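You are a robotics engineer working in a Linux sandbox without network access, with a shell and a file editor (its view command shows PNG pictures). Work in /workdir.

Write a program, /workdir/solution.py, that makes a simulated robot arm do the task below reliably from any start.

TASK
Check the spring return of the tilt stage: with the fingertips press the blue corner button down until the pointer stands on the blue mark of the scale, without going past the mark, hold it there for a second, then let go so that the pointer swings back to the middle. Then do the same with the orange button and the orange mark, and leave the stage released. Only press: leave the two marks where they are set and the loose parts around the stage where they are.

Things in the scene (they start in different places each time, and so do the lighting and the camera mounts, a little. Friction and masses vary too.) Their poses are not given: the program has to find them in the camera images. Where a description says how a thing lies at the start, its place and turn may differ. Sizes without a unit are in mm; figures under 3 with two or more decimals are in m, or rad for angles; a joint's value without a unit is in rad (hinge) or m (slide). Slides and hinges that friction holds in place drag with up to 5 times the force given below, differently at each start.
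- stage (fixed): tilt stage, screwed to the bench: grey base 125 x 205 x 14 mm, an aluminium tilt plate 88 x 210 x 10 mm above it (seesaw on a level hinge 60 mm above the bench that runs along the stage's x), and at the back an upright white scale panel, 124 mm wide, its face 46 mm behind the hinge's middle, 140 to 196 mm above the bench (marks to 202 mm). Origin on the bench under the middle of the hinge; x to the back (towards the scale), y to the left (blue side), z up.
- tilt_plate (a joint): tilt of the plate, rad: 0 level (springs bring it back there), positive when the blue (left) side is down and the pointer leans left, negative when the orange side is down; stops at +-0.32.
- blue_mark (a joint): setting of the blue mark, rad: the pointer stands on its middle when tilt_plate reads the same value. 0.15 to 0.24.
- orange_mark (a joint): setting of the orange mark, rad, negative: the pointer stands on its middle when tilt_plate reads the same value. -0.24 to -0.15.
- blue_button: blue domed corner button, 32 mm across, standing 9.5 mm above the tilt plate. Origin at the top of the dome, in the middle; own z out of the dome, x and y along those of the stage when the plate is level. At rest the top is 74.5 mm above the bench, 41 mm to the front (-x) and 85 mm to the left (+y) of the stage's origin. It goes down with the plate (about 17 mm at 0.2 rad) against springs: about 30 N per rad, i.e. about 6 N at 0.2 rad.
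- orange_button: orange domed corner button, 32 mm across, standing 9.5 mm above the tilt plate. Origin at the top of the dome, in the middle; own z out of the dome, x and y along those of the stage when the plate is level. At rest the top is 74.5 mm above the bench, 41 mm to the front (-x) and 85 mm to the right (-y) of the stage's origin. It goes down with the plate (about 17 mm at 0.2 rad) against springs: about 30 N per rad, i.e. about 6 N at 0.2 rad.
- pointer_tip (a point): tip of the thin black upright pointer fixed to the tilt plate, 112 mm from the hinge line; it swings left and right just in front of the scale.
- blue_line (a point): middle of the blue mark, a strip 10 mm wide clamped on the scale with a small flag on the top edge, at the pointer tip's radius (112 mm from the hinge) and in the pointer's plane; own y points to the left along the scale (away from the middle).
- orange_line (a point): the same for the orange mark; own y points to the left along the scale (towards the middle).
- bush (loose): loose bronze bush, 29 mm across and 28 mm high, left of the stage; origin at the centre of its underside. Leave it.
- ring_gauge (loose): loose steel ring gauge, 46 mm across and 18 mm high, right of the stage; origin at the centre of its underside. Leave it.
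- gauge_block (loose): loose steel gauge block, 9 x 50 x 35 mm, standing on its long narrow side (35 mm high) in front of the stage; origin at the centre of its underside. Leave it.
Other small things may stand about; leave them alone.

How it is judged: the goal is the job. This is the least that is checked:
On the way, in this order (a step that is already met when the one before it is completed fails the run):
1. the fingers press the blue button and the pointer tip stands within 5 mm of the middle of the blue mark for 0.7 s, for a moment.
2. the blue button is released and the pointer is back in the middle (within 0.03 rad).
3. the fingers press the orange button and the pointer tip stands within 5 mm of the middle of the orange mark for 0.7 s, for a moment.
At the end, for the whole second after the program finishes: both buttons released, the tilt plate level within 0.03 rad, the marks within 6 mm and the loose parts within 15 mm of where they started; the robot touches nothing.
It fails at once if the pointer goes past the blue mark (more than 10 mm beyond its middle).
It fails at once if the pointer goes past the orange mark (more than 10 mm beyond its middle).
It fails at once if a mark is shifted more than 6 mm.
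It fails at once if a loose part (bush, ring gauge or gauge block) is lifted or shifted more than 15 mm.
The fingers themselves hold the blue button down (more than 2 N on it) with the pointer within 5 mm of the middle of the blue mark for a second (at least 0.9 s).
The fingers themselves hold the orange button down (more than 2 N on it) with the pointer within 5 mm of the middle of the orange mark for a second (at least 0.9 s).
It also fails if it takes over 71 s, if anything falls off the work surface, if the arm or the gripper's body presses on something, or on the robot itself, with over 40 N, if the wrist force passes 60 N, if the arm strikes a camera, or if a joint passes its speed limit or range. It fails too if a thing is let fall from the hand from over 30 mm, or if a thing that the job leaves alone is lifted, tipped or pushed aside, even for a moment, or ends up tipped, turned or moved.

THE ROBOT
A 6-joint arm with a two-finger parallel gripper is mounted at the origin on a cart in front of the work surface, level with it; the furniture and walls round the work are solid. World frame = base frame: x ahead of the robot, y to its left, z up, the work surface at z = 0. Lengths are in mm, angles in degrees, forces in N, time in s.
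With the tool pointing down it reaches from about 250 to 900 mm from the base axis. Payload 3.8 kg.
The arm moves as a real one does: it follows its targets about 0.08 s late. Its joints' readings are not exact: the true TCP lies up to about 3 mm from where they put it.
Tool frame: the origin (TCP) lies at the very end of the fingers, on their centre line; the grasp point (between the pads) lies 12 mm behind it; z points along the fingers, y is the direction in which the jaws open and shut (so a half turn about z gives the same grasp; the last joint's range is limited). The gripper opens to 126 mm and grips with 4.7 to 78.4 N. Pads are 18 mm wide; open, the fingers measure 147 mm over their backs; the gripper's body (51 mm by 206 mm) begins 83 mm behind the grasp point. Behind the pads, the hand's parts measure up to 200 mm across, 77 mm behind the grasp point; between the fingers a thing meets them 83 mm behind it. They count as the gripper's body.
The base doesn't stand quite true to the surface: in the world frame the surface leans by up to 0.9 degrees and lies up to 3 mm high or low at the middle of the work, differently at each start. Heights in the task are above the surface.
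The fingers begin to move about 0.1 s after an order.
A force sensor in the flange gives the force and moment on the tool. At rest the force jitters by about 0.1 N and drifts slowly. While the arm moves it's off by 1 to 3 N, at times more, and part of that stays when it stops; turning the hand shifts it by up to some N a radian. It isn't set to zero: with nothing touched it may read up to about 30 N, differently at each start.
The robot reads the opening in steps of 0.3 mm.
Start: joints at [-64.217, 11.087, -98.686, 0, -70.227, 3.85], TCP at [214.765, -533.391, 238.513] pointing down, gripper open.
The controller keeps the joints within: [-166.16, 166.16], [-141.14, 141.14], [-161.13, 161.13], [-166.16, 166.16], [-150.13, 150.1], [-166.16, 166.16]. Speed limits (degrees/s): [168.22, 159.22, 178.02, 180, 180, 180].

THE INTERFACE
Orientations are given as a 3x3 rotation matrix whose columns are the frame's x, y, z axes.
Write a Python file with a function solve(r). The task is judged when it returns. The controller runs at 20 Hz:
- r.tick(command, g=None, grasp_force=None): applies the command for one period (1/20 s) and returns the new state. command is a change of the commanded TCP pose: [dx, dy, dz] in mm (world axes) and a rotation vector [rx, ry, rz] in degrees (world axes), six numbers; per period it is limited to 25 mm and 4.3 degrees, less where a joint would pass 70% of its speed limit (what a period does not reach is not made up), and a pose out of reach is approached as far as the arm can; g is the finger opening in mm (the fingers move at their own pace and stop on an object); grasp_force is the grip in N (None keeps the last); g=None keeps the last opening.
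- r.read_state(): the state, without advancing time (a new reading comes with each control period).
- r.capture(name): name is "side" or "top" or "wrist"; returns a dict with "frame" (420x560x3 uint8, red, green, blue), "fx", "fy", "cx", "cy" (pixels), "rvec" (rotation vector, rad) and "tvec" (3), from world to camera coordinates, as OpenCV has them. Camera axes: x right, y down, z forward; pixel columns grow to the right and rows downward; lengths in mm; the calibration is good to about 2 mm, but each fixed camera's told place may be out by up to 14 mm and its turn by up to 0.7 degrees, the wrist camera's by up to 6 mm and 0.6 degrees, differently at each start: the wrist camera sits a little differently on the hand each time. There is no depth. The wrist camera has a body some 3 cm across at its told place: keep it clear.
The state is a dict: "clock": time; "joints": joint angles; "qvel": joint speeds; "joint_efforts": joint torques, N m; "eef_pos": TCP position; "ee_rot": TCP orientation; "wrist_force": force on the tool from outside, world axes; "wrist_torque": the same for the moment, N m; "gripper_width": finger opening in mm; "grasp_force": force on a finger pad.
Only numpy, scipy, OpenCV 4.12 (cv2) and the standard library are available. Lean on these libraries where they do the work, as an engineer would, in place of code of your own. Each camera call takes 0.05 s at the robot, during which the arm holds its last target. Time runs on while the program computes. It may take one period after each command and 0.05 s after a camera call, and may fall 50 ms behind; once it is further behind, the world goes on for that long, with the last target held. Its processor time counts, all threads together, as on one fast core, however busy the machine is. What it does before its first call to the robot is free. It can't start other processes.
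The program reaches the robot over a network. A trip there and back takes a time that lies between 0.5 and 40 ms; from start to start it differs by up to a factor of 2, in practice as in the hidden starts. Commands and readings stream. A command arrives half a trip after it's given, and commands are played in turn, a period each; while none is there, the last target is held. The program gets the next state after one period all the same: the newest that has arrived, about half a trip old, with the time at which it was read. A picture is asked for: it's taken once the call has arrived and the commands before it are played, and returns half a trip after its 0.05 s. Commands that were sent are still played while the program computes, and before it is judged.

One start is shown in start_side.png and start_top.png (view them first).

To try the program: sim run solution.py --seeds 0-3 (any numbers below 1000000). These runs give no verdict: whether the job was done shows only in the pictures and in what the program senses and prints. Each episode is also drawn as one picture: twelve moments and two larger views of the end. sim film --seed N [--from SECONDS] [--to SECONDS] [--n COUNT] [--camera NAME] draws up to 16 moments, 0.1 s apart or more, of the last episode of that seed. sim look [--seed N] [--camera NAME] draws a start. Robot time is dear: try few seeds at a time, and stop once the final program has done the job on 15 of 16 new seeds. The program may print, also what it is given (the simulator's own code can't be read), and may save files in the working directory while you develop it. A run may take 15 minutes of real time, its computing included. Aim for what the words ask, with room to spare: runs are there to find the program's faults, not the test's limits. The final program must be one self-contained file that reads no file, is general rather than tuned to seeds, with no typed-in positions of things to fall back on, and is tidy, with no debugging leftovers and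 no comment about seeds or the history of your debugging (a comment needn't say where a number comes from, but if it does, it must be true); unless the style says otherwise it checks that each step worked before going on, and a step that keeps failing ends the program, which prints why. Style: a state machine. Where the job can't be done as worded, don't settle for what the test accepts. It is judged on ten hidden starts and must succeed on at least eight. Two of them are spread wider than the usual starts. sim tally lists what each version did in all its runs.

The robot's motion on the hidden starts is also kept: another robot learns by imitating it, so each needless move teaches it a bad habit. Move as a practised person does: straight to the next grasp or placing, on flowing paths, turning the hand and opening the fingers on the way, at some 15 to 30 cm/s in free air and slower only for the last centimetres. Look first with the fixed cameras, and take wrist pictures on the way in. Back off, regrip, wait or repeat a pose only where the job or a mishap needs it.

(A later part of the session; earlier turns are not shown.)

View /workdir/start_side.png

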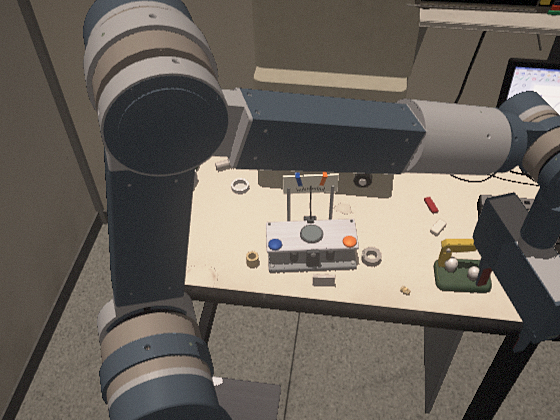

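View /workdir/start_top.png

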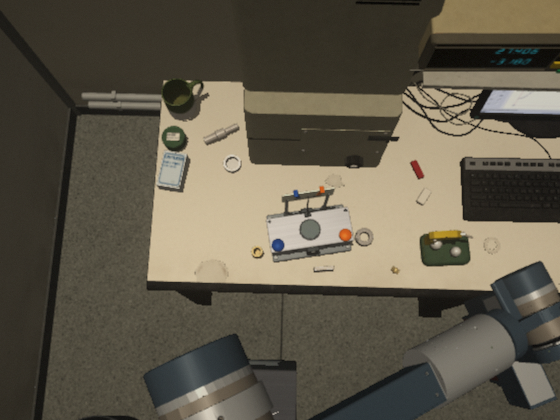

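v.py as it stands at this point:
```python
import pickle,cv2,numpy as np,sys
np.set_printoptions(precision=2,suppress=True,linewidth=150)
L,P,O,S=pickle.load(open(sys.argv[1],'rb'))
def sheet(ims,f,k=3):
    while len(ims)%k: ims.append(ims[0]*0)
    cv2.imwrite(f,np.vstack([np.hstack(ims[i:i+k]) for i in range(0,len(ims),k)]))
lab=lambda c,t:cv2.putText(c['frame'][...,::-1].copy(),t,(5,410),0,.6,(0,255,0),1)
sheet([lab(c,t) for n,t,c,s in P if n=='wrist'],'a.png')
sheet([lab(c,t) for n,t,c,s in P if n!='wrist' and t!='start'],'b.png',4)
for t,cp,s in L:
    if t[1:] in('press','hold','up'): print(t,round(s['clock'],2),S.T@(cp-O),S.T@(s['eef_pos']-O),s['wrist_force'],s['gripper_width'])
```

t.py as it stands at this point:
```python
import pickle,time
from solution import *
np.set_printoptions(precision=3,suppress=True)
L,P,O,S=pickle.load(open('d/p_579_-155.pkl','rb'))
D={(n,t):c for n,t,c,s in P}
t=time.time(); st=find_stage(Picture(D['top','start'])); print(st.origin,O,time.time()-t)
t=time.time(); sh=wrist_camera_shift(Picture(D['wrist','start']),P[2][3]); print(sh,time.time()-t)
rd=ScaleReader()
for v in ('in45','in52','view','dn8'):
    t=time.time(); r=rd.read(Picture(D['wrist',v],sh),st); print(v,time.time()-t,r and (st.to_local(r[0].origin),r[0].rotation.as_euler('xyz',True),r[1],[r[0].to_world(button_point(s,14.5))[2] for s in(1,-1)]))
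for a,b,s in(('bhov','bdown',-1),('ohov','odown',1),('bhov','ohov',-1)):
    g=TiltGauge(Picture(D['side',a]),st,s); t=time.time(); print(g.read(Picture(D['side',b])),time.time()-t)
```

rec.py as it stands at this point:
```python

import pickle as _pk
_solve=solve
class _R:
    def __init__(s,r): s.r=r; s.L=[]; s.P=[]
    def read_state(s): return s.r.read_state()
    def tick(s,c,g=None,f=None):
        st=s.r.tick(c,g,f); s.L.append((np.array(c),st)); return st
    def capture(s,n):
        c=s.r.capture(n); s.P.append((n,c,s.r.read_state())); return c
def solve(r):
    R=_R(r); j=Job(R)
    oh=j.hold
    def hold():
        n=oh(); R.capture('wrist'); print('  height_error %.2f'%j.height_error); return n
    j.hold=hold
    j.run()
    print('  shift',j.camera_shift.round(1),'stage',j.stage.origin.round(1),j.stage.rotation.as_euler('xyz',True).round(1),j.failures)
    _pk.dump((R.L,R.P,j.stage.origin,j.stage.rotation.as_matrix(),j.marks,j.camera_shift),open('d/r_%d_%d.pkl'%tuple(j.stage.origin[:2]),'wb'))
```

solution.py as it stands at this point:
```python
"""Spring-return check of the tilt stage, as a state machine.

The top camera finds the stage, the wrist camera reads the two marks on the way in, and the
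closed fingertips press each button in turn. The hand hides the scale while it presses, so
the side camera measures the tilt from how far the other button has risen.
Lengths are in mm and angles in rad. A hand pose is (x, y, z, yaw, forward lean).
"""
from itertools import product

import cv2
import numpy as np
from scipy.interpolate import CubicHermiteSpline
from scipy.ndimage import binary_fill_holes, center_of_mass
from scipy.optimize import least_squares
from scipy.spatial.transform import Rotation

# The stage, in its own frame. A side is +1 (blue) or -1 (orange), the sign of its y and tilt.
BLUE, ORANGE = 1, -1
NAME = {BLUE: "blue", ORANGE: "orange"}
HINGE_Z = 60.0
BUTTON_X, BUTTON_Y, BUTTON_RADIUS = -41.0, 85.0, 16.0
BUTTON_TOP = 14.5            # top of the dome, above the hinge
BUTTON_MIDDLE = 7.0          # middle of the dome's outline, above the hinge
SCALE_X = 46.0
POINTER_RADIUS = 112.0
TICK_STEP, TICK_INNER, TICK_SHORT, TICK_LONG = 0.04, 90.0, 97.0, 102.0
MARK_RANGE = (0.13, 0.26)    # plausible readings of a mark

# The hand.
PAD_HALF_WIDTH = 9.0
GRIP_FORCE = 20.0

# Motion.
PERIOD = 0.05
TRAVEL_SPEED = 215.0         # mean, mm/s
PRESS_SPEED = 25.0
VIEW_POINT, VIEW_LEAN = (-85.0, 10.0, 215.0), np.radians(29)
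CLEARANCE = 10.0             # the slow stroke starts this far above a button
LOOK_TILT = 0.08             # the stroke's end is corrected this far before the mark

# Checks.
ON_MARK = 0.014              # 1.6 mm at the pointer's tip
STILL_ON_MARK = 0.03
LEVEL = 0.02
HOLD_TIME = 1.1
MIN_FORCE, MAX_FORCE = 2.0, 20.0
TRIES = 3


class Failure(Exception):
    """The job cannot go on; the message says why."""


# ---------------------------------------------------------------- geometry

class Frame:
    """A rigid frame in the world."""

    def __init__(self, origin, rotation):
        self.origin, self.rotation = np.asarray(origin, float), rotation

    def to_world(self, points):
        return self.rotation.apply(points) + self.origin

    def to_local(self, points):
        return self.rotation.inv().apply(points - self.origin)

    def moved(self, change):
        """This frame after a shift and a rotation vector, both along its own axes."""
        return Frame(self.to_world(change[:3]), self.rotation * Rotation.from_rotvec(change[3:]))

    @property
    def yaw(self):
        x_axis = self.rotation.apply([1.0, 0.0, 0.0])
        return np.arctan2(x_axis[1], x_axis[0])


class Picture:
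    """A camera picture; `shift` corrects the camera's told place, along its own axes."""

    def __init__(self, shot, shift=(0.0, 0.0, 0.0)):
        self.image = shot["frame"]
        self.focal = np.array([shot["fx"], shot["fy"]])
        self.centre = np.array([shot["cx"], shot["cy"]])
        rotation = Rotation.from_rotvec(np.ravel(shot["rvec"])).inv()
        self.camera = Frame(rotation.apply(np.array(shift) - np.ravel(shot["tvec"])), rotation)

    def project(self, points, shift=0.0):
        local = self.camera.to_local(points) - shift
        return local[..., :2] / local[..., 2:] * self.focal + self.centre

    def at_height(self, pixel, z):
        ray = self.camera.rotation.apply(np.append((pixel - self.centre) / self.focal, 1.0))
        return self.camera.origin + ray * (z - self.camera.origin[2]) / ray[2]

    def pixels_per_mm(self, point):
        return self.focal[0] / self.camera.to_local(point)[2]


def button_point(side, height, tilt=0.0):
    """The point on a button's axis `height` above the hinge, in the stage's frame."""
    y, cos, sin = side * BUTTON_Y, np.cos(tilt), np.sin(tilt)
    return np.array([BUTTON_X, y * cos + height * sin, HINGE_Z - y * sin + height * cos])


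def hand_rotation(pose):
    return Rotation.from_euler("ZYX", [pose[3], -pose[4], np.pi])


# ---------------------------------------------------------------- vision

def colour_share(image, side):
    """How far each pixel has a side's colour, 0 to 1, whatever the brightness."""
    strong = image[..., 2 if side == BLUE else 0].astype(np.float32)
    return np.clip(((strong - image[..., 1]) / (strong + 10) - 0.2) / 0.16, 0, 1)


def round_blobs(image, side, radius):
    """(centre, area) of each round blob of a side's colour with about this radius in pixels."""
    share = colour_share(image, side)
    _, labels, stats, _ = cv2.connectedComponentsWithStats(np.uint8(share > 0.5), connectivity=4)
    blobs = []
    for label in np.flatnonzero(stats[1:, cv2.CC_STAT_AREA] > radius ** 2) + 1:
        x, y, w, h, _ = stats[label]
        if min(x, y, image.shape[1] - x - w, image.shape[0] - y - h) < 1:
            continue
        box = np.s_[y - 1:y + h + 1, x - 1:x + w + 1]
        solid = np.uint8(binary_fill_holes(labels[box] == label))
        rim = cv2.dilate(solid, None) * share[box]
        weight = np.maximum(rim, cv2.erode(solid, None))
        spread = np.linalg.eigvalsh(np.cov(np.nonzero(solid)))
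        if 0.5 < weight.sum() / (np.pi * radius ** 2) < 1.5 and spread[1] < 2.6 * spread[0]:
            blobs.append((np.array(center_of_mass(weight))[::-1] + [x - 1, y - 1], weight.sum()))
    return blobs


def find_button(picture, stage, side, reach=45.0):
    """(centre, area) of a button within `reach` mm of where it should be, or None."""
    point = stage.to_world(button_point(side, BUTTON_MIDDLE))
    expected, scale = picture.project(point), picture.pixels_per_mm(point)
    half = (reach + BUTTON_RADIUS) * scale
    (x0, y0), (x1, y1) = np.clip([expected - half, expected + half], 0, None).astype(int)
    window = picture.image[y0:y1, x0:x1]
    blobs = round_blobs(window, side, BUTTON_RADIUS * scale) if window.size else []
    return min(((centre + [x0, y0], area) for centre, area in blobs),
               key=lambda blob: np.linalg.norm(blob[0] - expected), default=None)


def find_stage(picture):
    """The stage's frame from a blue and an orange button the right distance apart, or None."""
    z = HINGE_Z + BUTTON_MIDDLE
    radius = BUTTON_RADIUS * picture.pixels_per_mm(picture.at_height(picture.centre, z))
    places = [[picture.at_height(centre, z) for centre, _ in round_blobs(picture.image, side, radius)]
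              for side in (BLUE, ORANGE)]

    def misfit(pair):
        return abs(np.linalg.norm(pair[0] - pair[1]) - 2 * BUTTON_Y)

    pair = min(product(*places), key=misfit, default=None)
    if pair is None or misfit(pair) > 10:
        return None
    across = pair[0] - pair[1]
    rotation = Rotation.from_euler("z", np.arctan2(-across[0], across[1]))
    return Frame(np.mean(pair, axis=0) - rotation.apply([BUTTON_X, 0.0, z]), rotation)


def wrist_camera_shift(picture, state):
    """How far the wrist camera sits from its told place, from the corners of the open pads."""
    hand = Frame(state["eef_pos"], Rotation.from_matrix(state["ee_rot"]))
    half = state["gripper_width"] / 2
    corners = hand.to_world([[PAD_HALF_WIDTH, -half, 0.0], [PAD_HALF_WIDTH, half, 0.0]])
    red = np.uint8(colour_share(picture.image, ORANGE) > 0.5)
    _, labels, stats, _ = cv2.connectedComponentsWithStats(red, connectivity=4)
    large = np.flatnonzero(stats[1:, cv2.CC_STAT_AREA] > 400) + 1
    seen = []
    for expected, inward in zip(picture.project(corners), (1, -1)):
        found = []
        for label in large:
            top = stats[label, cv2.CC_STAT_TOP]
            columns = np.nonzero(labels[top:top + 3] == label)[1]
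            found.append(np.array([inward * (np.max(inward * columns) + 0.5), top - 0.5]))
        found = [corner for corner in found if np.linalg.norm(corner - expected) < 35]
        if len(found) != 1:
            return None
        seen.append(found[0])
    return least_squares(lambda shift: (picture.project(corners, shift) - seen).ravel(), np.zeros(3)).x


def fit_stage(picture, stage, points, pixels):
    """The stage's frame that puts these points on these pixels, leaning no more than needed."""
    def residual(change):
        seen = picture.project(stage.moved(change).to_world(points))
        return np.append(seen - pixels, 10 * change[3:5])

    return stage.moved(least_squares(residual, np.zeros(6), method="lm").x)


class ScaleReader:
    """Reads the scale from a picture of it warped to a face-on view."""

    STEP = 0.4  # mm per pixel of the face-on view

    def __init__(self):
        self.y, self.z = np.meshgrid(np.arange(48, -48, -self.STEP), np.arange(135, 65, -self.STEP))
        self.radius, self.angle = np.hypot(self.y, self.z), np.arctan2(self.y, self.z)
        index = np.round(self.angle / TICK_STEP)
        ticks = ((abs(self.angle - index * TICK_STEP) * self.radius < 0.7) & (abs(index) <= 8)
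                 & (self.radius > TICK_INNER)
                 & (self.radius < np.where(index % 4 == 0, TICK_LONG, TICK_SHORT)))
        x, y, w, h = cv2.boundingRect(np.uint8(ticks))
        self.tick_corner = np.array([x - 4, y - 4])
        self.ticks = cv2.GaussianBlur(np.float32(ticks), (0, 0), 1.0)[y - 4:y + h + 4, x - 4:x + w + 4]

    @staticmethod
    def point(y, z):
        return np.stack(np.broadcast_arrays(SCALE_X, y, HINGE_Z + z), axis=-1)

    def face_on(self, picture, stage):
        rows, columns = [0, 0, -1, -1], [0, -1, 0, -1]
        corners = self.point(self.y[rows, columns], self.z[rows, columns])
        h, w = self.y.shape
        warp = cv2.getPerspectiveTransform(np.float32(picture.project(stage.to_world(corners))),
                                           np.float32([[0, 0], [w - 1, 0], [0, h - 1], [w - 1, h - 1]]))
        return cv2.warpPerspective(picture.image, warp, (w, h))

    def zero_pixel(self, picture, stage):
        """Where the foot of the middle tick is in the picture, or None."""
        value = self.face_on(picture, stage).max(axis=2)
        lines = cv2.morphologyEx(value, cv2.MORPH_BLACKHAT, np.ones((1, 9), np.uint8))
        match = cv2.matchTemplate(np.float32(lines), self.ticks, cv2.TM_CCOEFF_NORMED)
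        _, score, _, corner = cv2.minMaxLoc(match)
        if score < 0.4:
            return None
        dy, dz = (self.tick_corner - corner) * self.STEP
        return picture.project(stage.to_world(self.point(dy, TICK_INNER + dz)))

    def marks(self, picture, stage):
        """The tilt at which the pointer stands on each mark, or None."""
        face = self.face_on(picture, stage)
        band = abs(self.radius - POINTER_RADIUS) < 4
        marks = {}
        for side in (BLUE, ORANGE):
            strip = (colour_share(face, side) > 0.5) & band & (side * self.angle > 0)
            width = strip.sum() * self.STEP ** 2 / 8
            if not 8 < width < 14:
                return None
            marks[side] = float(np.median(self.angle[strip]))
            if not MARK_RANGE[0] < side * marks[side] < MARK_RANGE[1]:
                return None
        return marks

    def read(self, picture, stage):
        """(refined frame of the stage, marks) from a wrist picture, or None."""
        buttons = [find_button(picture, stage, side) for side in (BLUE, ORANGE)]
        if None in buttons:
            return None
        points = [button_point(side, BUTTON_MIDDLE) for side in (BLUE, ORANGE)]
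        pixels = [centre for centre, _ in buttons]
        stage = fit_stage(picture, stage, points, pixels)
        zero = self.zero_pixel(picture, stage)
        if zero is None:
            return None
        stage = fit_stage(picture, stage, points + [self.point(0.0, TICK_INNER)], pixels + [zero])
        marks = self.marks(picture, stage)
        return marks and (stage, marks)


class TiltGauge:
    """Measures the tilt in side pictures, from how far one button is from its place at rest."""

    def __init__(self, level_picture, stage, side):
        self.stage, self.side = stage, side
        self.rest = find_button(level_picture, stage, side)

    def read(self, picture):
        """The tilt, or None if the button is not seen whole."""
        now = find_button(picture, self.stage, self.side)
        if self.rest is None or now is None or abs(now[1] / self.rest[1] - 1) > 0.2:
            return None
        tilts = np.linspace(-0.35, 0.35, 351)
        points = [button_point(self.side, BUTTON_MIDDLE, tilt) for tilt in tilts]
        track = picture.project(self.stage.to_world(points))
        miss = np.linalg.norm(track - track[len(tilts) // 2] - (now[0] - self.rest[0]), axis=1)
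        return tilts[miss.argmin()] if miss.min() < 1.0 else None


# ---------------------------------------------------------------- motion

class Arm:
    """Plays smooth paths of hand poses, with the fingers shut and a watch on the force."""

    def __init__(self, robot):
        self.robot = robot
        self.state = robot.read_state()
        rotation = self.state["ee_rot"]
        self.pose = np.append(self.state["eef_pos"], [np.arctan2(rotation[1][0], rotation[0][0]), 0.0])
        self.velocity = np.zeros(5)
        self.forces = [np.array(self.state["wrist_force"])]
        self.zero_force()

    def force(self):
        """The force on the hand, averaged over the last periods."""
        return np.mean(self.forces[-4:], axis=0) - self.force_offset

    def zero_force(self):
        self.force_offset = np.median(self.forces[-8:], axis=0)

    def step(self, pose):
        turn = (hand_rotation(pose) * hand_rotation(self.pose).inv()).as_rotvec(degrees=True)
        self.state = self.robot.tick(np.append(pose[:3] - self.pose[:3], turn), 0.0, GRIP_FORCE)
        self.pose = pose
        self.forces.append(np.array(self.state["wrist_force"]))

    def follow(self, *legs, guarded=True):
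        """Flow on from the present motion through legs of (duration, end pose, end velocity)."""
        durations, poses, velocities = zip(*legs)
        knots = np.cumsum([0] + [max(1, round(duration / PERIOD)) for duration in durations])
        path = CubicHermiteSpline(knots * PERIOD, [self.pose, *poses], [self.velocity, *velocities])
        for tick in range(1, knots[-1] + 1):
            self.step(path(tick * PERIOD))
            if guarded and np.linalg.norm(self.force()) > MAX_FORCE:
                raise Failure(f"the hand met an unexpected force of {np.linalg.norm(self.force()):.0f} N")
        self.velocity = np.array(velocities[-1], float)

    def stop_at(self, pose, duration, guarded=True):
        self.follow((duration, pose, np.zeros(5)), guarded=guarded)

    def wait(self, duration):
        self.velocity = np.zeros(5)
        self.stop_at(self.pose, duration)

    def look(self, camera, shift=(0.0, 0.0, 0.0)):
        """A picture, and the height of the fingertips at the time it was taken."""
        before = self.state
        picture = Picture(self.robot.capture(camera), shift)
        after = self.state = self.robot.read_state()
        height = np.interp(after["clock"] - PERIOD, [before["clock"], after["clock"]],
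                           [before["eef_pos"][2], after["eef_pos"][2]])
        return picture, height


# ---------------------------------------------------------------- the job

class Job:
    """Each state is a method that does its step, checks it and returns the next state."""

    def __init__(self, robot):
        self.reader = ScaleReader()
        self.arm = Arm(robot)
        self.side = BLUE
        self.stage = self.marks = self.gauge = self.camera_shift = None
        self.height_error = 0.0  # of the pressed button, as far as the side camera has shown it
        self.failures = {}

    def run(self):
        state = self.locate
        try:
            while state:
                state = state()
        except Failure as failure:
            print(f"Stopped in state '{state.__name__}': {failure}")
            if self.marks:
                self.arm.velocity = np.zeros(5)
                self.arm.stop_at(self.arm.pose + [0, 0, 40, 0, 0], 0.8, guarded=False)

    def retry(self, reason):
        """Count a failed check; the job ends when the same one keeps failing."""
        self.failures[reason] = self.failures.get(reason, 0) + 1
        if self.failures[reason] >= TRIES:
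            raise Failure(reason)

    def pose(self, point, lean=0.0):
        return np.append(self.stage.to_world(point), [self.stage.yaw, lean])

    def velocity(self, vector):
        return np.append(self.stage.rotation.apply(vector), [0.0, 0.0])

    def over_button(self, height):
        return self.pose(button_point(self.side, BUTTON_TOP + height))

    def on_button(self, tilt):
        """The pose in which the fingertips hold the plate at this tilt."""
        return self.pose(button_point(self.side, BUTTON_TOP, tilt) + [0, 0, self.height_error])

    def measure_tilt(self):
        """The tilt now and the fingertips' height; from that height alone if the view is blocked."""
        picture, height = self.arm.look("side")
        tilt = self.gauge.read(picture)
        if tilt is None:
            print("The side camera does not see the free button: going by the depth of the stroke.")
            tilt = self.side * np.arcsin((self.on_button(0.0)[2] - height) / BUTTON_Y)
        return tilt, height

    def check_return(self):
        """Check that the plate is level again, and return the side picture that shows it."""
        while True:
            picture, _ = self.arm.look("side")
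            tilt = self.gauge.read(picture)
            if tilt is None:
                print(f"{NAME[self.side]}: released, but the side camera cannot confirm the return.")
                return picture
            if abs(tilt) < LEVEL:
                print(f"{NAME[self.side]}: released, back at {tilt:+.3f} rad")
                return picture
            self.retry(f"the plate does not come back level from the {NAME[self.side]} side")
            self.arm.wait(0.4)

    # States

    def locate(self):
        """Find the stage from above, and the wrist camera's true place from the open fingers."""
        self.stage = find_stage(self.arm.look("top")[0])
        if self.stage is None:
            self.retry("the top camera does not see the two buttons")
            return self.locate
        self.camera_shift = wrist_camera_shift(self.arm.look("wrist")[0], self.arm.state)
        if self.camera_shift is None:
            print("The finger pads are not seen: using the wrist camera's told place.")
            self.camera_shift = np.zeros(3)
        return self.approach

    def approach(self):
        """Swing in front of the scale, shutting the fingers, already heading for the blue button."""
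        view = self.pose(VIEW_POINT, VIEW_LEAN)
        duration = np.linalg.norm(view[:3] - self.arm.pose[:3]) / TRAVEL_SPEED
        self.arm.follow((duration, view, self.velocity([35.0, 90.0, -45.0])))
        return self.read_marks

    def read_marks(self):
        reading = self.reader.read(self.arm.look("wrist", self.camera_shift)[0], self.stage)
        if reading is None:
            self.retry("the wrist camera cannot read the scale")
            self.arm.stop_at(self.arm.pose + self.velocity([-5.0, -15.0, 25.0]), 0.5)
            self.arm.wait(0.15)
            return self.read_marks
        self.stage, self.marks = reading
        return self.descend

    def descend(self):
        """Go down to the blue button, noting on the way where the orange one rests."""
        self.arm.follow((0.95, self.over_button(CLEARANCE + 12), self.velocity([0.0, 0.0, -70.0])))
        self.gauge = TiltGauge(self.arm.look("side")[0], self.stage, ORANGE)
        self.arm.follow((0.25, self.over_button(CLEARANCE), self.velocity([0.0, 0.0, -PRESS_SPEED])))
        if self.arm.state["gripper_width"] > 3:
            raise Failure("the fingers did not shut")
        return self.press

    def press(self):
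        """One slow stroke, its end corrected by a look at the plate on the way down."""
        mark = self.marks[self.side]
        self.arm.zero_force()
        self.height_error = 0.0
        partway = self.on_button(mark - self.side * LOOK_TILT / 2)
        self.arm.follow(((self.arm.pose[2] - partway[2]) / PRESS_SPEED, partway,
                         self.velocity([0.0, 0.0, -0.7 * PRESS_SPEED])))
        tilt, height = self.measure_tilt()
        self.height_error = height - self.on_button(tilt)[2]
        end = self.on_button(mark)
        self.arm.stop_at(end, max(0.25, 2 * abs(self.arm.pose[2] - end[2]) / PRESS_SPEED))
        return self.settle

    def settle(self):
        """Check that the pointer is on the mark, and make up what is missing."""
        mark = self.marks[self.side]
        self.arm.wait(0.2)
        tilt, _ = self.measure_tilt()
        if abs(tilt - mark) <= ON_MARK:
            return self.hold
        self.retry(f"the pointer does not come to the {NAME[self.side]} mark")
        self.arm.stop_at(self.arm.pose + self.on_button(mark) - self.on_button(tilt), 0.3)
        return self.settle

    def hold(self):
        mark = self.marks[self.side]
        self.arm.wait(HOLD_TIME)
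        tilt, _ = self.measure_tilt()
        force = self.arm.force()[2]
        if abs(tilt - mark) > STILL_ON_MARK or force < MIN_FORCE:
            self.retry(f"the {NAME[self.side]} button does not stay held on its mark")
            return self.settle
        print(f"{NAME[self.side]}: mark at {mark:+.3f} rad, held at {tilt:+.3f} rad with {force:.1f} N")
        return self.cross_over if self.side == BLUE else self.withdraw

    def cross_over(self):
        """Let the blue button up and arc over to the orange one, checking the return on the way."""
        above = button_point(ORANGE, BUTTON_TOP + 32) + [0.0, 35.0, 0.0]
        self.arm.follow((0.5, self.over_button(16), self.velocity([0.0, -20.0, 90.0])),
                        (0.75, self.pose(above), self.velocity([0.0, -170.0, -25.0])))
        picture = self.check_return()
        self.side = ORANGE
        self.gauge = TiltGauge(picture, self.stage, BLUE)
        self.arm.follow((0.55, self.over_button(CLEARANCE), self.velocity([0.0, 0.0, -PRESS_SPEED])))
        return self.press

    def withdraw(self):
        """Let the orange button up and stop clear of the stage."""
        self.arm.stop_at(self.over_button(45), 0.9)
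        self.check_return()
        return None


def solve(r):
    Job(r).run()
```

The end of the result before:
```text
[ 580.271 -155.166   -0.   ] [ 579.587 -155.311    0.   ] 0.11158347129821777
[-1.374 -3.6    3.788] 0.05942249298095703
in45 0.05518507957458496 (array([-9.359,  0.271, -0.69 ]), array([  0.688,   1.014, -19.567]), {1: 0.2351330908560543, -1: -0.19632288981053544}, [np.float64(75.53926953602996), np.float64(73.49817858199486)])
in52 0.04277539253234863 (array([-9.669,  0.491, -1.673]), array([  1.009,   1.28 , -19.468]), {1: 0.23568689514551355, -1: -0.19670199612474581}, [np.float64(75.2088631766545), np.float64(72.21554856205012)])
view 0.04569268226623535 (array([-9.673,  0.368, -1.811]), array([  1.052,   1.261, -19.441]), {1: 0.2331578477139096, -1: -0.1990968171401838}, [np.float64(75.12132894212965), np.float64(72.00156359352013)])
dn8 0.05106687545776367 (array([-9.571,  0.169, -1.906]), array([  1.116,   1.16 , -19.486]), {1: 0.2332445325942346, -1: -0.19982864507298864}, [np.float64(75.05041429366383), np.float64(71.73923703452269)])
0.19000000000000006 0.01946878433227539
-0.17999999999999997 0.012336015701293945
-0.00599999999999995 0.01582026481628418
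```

```bash
cd /workdir; python3 - <<'E'
s=open('solution.py').read()
def R(a,b):
    global s
    assert s.count(a)==1,a
    s=s.replace(a,b)
R('''"""A rigid frame in the world."""''','''"""A rigid frame in the world: an origin and a rotation matrix."""''')
R("np.asarray(origin, float), rotation","np.asarray(origin, float), np.asarray(rotation, float)")
R("self.rotation.apply(points) + self.origin","points @ self.rotation.T + self.origin")
R("self.rotation.inv().apply(points - self.origin)","(points - self.origin) @ self.rotation")
R("self.rotation * Rotation.from_rotvec(change[3:])","self.rotation @ cv2.Rodrigues(change[3:])[0]")
R('''        x_axis = self.rotation.apply([1.0, 0.0, 0.0])
        return np.arctan2(x_axis[1], x_axis[0])''','''        return np.arctan2(self.rotation[1, 0], self.rotation[0, 0])''')
R('Rotation.from_rotvec(np.ravel(shot["rvec"])).inv()','cv2.Rodrigues(np.array(shot["rvec"], float))[0].T')
R('rotation.apply(np.array(shift) - np.ravel(shot["tvec"]))','rotation @ (np.array(shift) - np.ravel(shot["tvec"]))')
R("self.camera.rotation.apply(np.append((pixel - self.centre) / self.focal, 1.0))","self.camera.rotation @ np.append((pixel - self.centre) / self.focal, 1.0)")
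R("    return np.array([BUTTON_X, y * cos + height * sin, HINGE_Z - y * sin + height * cos])",
  "    return stack(BUTTON_X, y * cos + height * sin, HINGE_Z - y * sin + height * cos)")
R("def button_point(","def stack(x, y, z):\n    return np.stack(np.broadcast_arrays(x, y, z), axis=-1)\n\n\ndef button_point(")
R("np.stack(np.broadcast_arrays(SCALE_X, y, HINGE_Z + z), axis=-1)","stack(SCALE_X, y, HINGE_Z + z)")
R("np.arctan2(-across[0], across[1]))","np.arctan2(-across[0], across[1])).as_matrix()")
R("rotation.apply([BUTTON_X, 0.0, z])","rotation @ [BUTTON_X, 0.0, z]")
R('Rotation.from_matrix(state["ee_rot"])','state["ee_rot"]')
R('''        points = [button_point(self.side, BUTTON_MIDDLE, tilt) for tilt in tilts]
        track = picture.project(self.stage.to_world(points))''','''        track = picture.project(self.stage.to_world(button_point(self.side, BUTTON_MIDDLE, tilts)))''')
R("self.stage.rotation.apply(vector)","self.stage.rotation @ vector")
R('''        rotation = self.state["ee_rot"]
        self.pose = np.append(self.state["eef_pos"], [np.arctan2(rotation[1][0], rotation[0][0]), 0.0])''','''        hand = Frame(self.state["eef_pos"], self.state["ee_rot"])
        self.pose = np.append(hand.origin, [hand.yaw, 0.0])''')
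R("LOOK_TILT = 0.08 ","LOOK_TILT = 0.05 ")
R("LOOK_TILT / 2","LOOK_TILT")
R('np.zeros(6), method="lm")','np.zeros(6), method="lm", xtol=1e-4, ftol=1e-4)')
open('solution.py','w').write(s)
E
sed -i "s/r\[0\].rotation.as_euler/Rotation.from_matrix(r[0].rotation).as_euler/" t.py
sed -i "s/j.stage.rotation.as_euler/Rotation.from_matrix(j.stage.rotation).as_euler/; s/j.stage.rotation.as_matrix()/j.stage.rotation/" rec.py
python3 t.py && cat solution.py rec.py > dev.py && sim run dev.py --seeds 1-4
```

```text
[ 580.271 -155.166    0.   ] [ 579.587 -155.311    0.   ] 0.09412980079650879
[-1.374 -3.6    3.788] 0.034986257553100586
in45 0.04211878776550293 (array([-9.359,  0.271, -0.69 ]), array([  0.688,   1.014, -19.567]), {1: 0.2351330908560543, -1: -0.19632288981053544}, [np.float64(75.5392706698915), np.float64(73.49817956796471)])
in52 0.04170060157775879 (array([-9.669,  0.491, -1.673]), array([  1.009,   1.28 , -19.468]), {1: 0.23568689514551355, -1: -0.19670199612474581}, [np.float64(75.20887105202704), np.float64(72.21555837689506)])
view 0.043085336685180664 (array([-9.673,  0.368, -1.811]), array([  1.052,   1.261, -19.441]), {1: 0.2331578477139096, -1: -0.1990968171401838}, [np.float64(75.12132839697202), np.float64(72.00156387690414)])
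dn8 0.028618574142456055 (array([-9.571,  0.169, -1.906]), array([  1.116,   1.16 , -19.486]), {1: 0.2332445325942346, -1: -0.19982864507298864}, [np.float64(75.0504134591667), np.float64(71.73923635942995)])
0.19000000000000006 0.007842302322387695
-0.17999999999999997 0.012170791625976562
-0.00599999999999995 0.009039163589477539
seed 1: ran (5.62 s)
  peaks (forces smoothed over 0.04 s; joint_speed as a share of its limit): {'wrist_N': 1.42, 'joint_speed': 0.18}
  printed:
    The finger pads are not seen: using the wrist camera's told place.
    Stopped in state 'read_marks': the wrist camera cannot read the scale
      shift [0. 0. 0.] stage [569.  -4.   0.] [ 0.   0.  17.9] {'the wrist camera cannot read the scale': 3}
seed 2: ran (13.18 s)
  peaks (forces smoothed over 0.04 s; joint_speed as a share of its limit): {'wrist_N': 8.12, 'joint_speed': 0.3}
  printed:
    blue: mark at +0.245 rad, held at +0.240 rad with 7.3 N
      height_error 1.45
    blue: released, back at +0.004 rad
    orange: mark at -0.181 rad, held at -0.168 rad with 5.7 N
      height_error 2.39
    orange: released, back at +0.000 rad
      shift [-1.  -4.3  1.9] stage [ 546.8 -204.3   -5.7] [  0.9   0.6 -17.1] {}
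seed 3: ran (12.83 s)
  peaks (forces smoothed over 0.04 s; joint_speed as a share of its limit): {'wrist_N': 7.63, 'joint_speed': 0.37}
  printed:
    blue: mark at +0.179 rad, held at +0.166 rad with 5.6 N
      height_error 0.31
    blue: released, back at +0.000 rad
    orange: mark at -0.188 rad, held at -0.180 rad with 5.6 N
      height_error 1.88
    orange: released, back at -0.002 rad
      shift [ 0.1 -0.7  5.1] stage [ 523.3 -200.8   -5.6] [ 0.8 -0.1  3. ] {}
seed 4: ran (14.95 s)
  peaks (forces smoothed over 0.04 s; joint_speed as a share of its limit): {'wrist_N': 13.52, 'joint_speed': 0.35}
  printed:
    blue: mark at +0.244 rad, held at +0.246 rad with 6.2 N
      height_error 10.00
    blue: released, back at +0.000 rad
    orange: mark at -0.160 rad, held at -0.164 rad with 4.6 N
      height_error 10.38
    orange: released, back at +0.000 rad
      shift [-1.9  1.4  7.9] stage [ 547.4 -131.5   -9.7] [ -0.1   1.4 -16.9] {'the pointer does not come to the blue mark': 1, 'the pointer does not come to the orange mark': 1}
seed 1 drawn, picture: /workdir/pics/film_6_1.png
seed 2 drawn, picture: /workdir/pics/film_6_2.png
seed 3 drawn, picture: /workdir/pics/film_6_3.png
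seed 4 drawn, picture: /workdir/pics/film_6_4.png
4 run
```

```bash
cd /workdir; ls d; cat > v.py <<'E'
import pickle,cv2,numpy as np,sys
rows=[]
for f in sys.argv[1:]:
    L,P,*_=pickle.load(open(f,'rb'))
    ims=[c['frame'][...,::-1] for n,c,s in P if n=='wrist'][:4]
    print([(n,round(c['fx'],1),round(c['cx'],1),round(c['cy'],1)) for n,c,s in P[:2]])
    rows.append(np.hstack(ims+[ims[0]*0]*(4-len(ims))))
cv2.imwrite('a.png',np.vstack(rows))
E
python3 v.py d/r_56* d/r_546* d/r_523* d/r_547*
```

View /workdir/a.png

```text
p_579_-155.pkl
r_523_-200.pkl
r_546_-204.pkl
r_547_-131.pkl
r_569_-4.pkl
[('top', 576.5, 277.0, 220.1), ('wrist', 433.8, 273.1, 210.4)]
[('top', 576.5, 277.0, 220.1), ('wrist', 433.8, 273.1, 210.4)]
[('top', 576.5, 277.0, 220.1), ('wrist', 433.8, 273.1, 210.4)]
[('top', 576.5, 277.0, 220.1), ('wrist', 433.8, 273.1, 210.4)]
```

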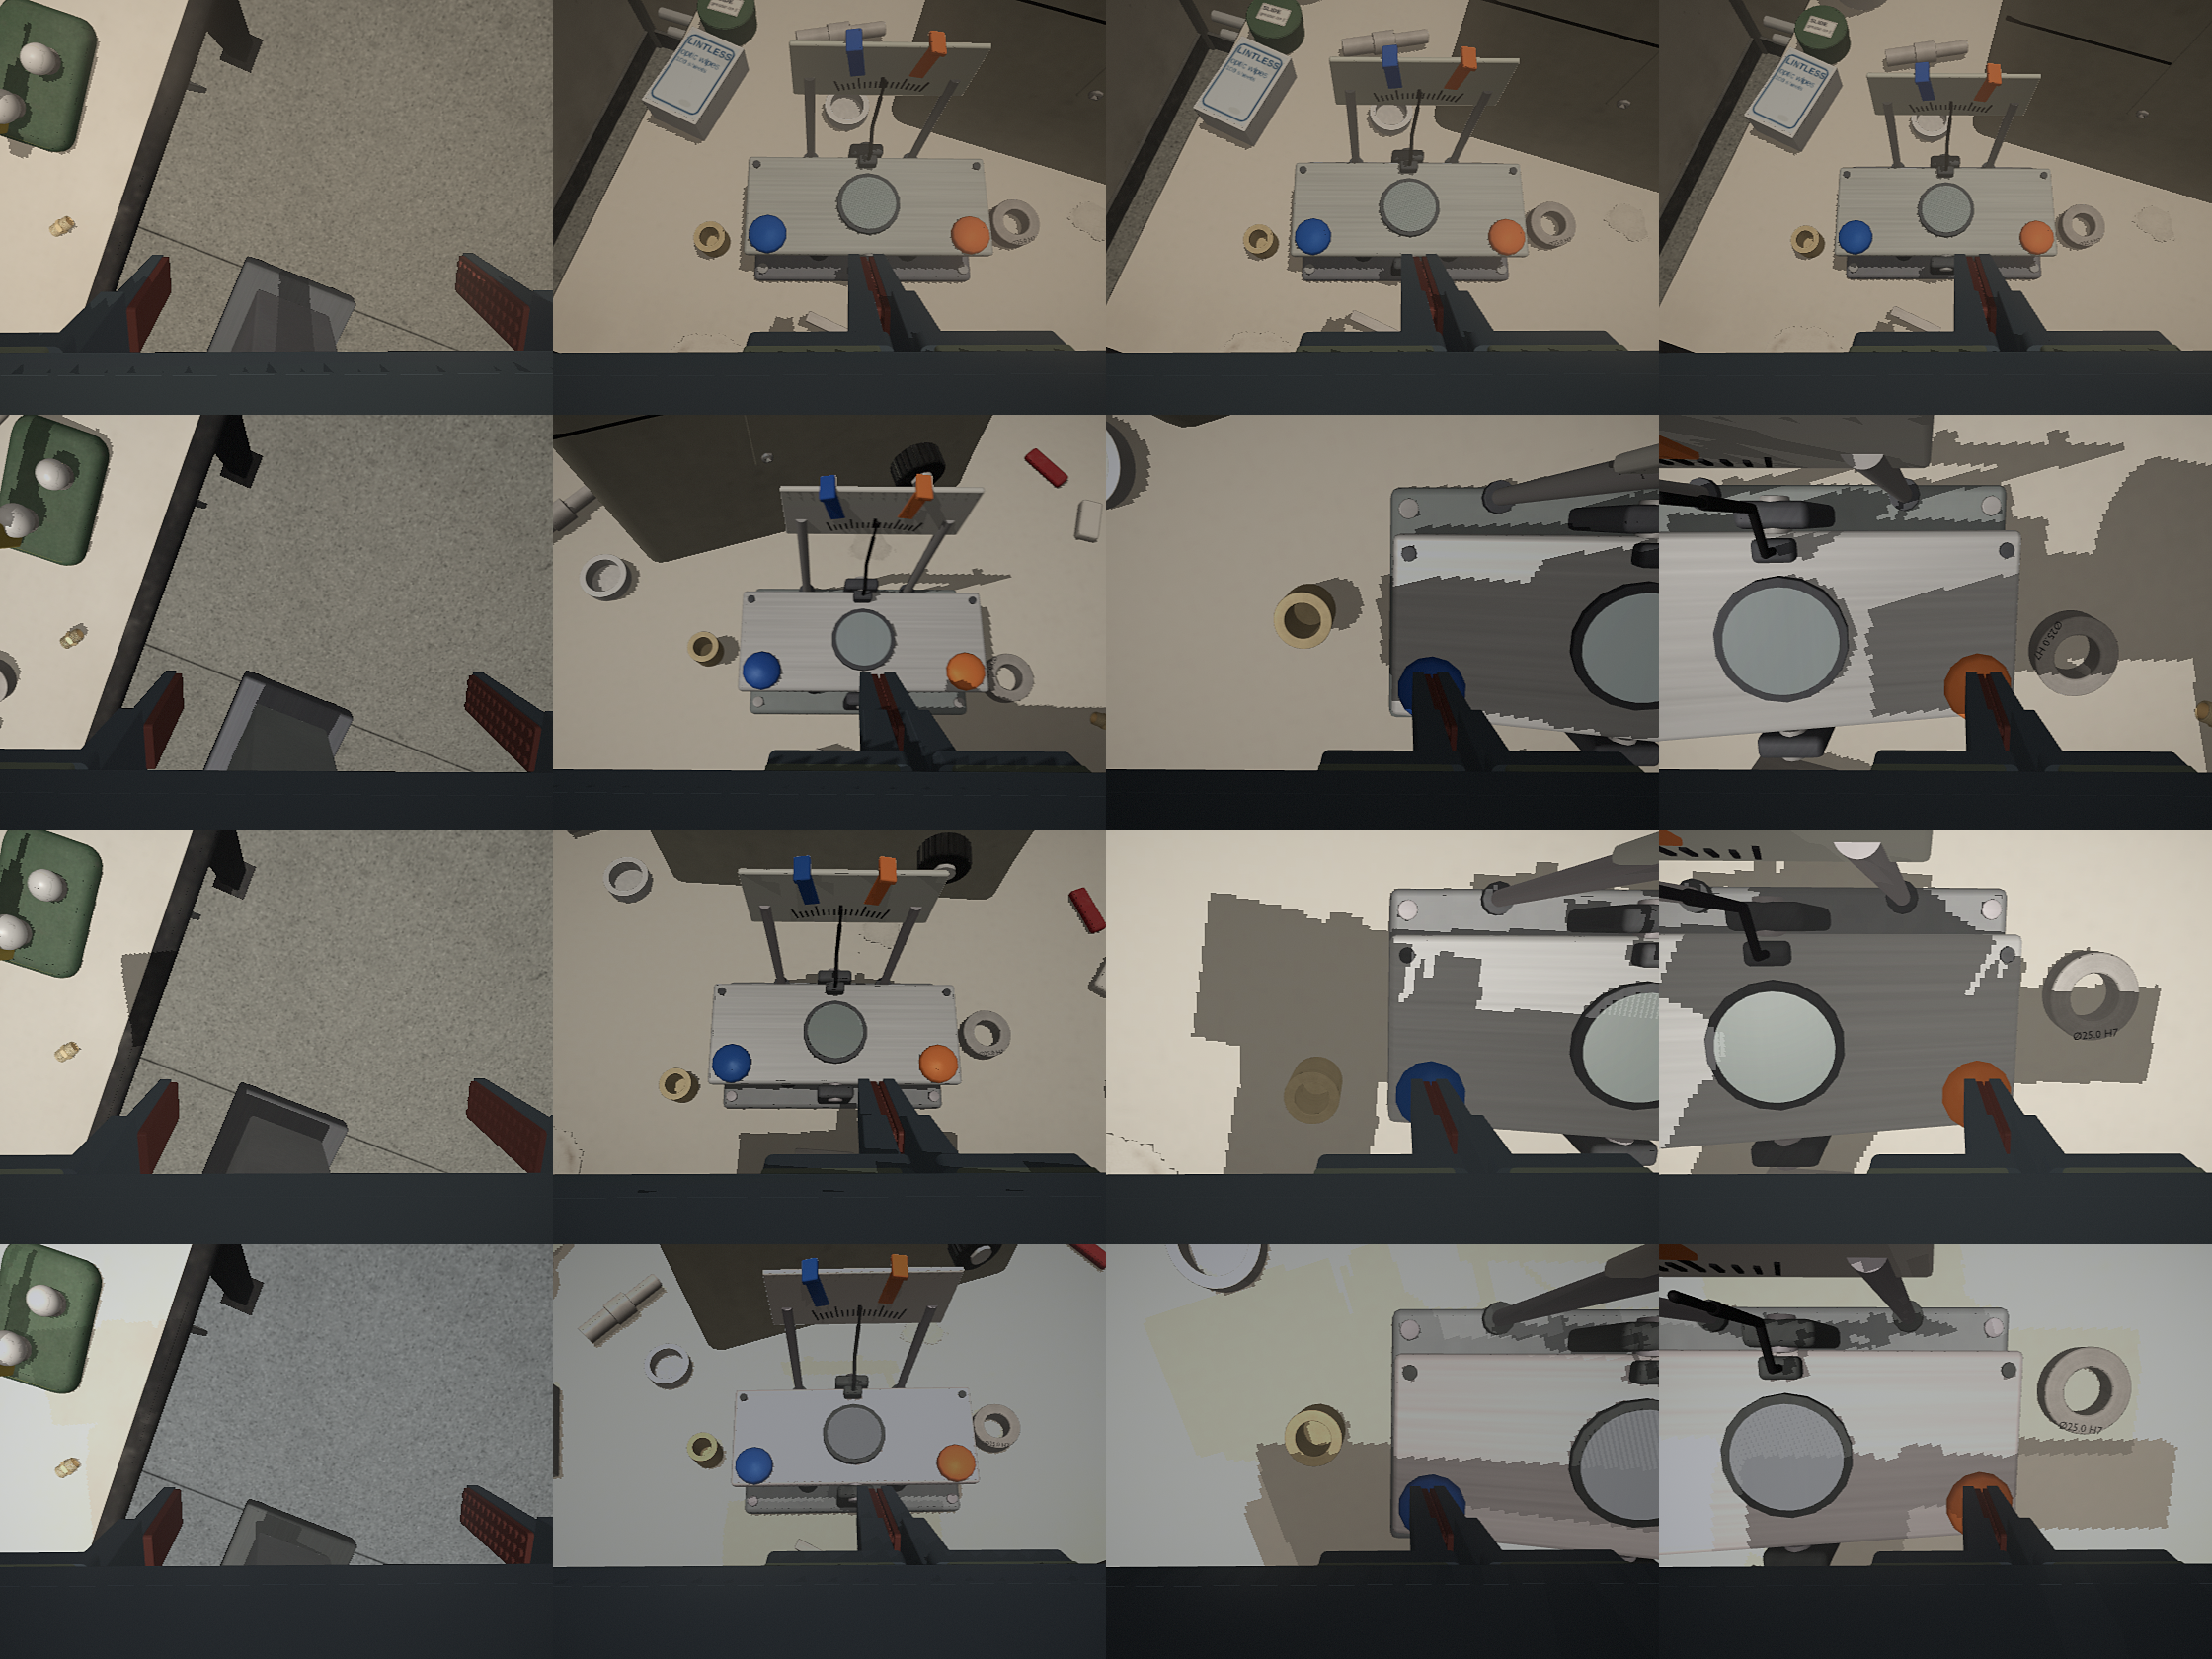

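```bash
cd /workdir; cat > t.py <<'E'
import pickle,glob
from solution import *
np.set_printoptions(precision=3,suppress=True)
rows=[]
for f in sorted(glob.glob('d/r_*')):
    L,P,O,S,*_=pickle.load(open(f,'rb'))
    W=[(c,s) for n,c,s in P if n=='wrist']
    im=W[0][0]['frame']; sh=colour_share(im,ORANGE)
    up=lambda a:cv2.resize(np.ascontiguousarray(a),None,fx=5,fy=5,interpolation=0)
    t=[]
    for x in(135,455):
        t+=[up(cv2.convertScaleAbs(im[235:305,x:x+60,::-1],alpha=2)),up(np.dstack([np.uint8(sh[235:305,x:x+60]*255)]*3))]
    rd=ScaleReader(); face=rd.face_on(Picture(W[1][0]),Frame(O,S))
    t+=[cv2.resize(face[...,::-1],(480,350)),cv2.resize(np.uint8(np.dstack([colour_share(face,1),0*face[...,0],colour_share(face,-1)])*255),(480,350))]
    rows.append(np.hstack(t))
    p=Picture(W[1][0]); print(f,[find_button(p,Frame(O,S),s) for s in(1,-1)], rd.zero_pixel(p,Frame(O,S)))
    if '569' in f: print(p.image[65,305],p.image[68,380],p.image[65,340],p.image[237,217],p.image[237,422],p.image[237,320])
cv2.imwrite('a.png',np.vstack(rows))
E
python3 t.py
```

View /workdir/a.png

```text
d/r_523_-200.pkl [(array([180.503, 236.282]), np.float32(1172.5244)), (array([389.726, 236.871]), np.float32(1179.9841))] [289.856  86.745]
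d/r_546_-204.pkl [(array([210.835, 258.495]), np.float32(1125.0061)), (array([417.485, 259.631]), np.float32(1159.4807))] [323.566 115.25 ]
d/r_547_-131.pkl [(array([203.11 , 223.639]), np.float32(1073.7898)), (array([407.756, 221.114]), np.float32(1119.4397))] [308.774  72.739]
d/r_569_-4.pkl [(array([216.698, 236.426]), np.float32(1120.3433)), (array([422.271, 237.656]), np.float32(1126.1497))] [325.633  88.094]
[39 42 57] [78 44 28] [77 73 64] [ 44  77 128] [164 100  63] [39 38 35]
```

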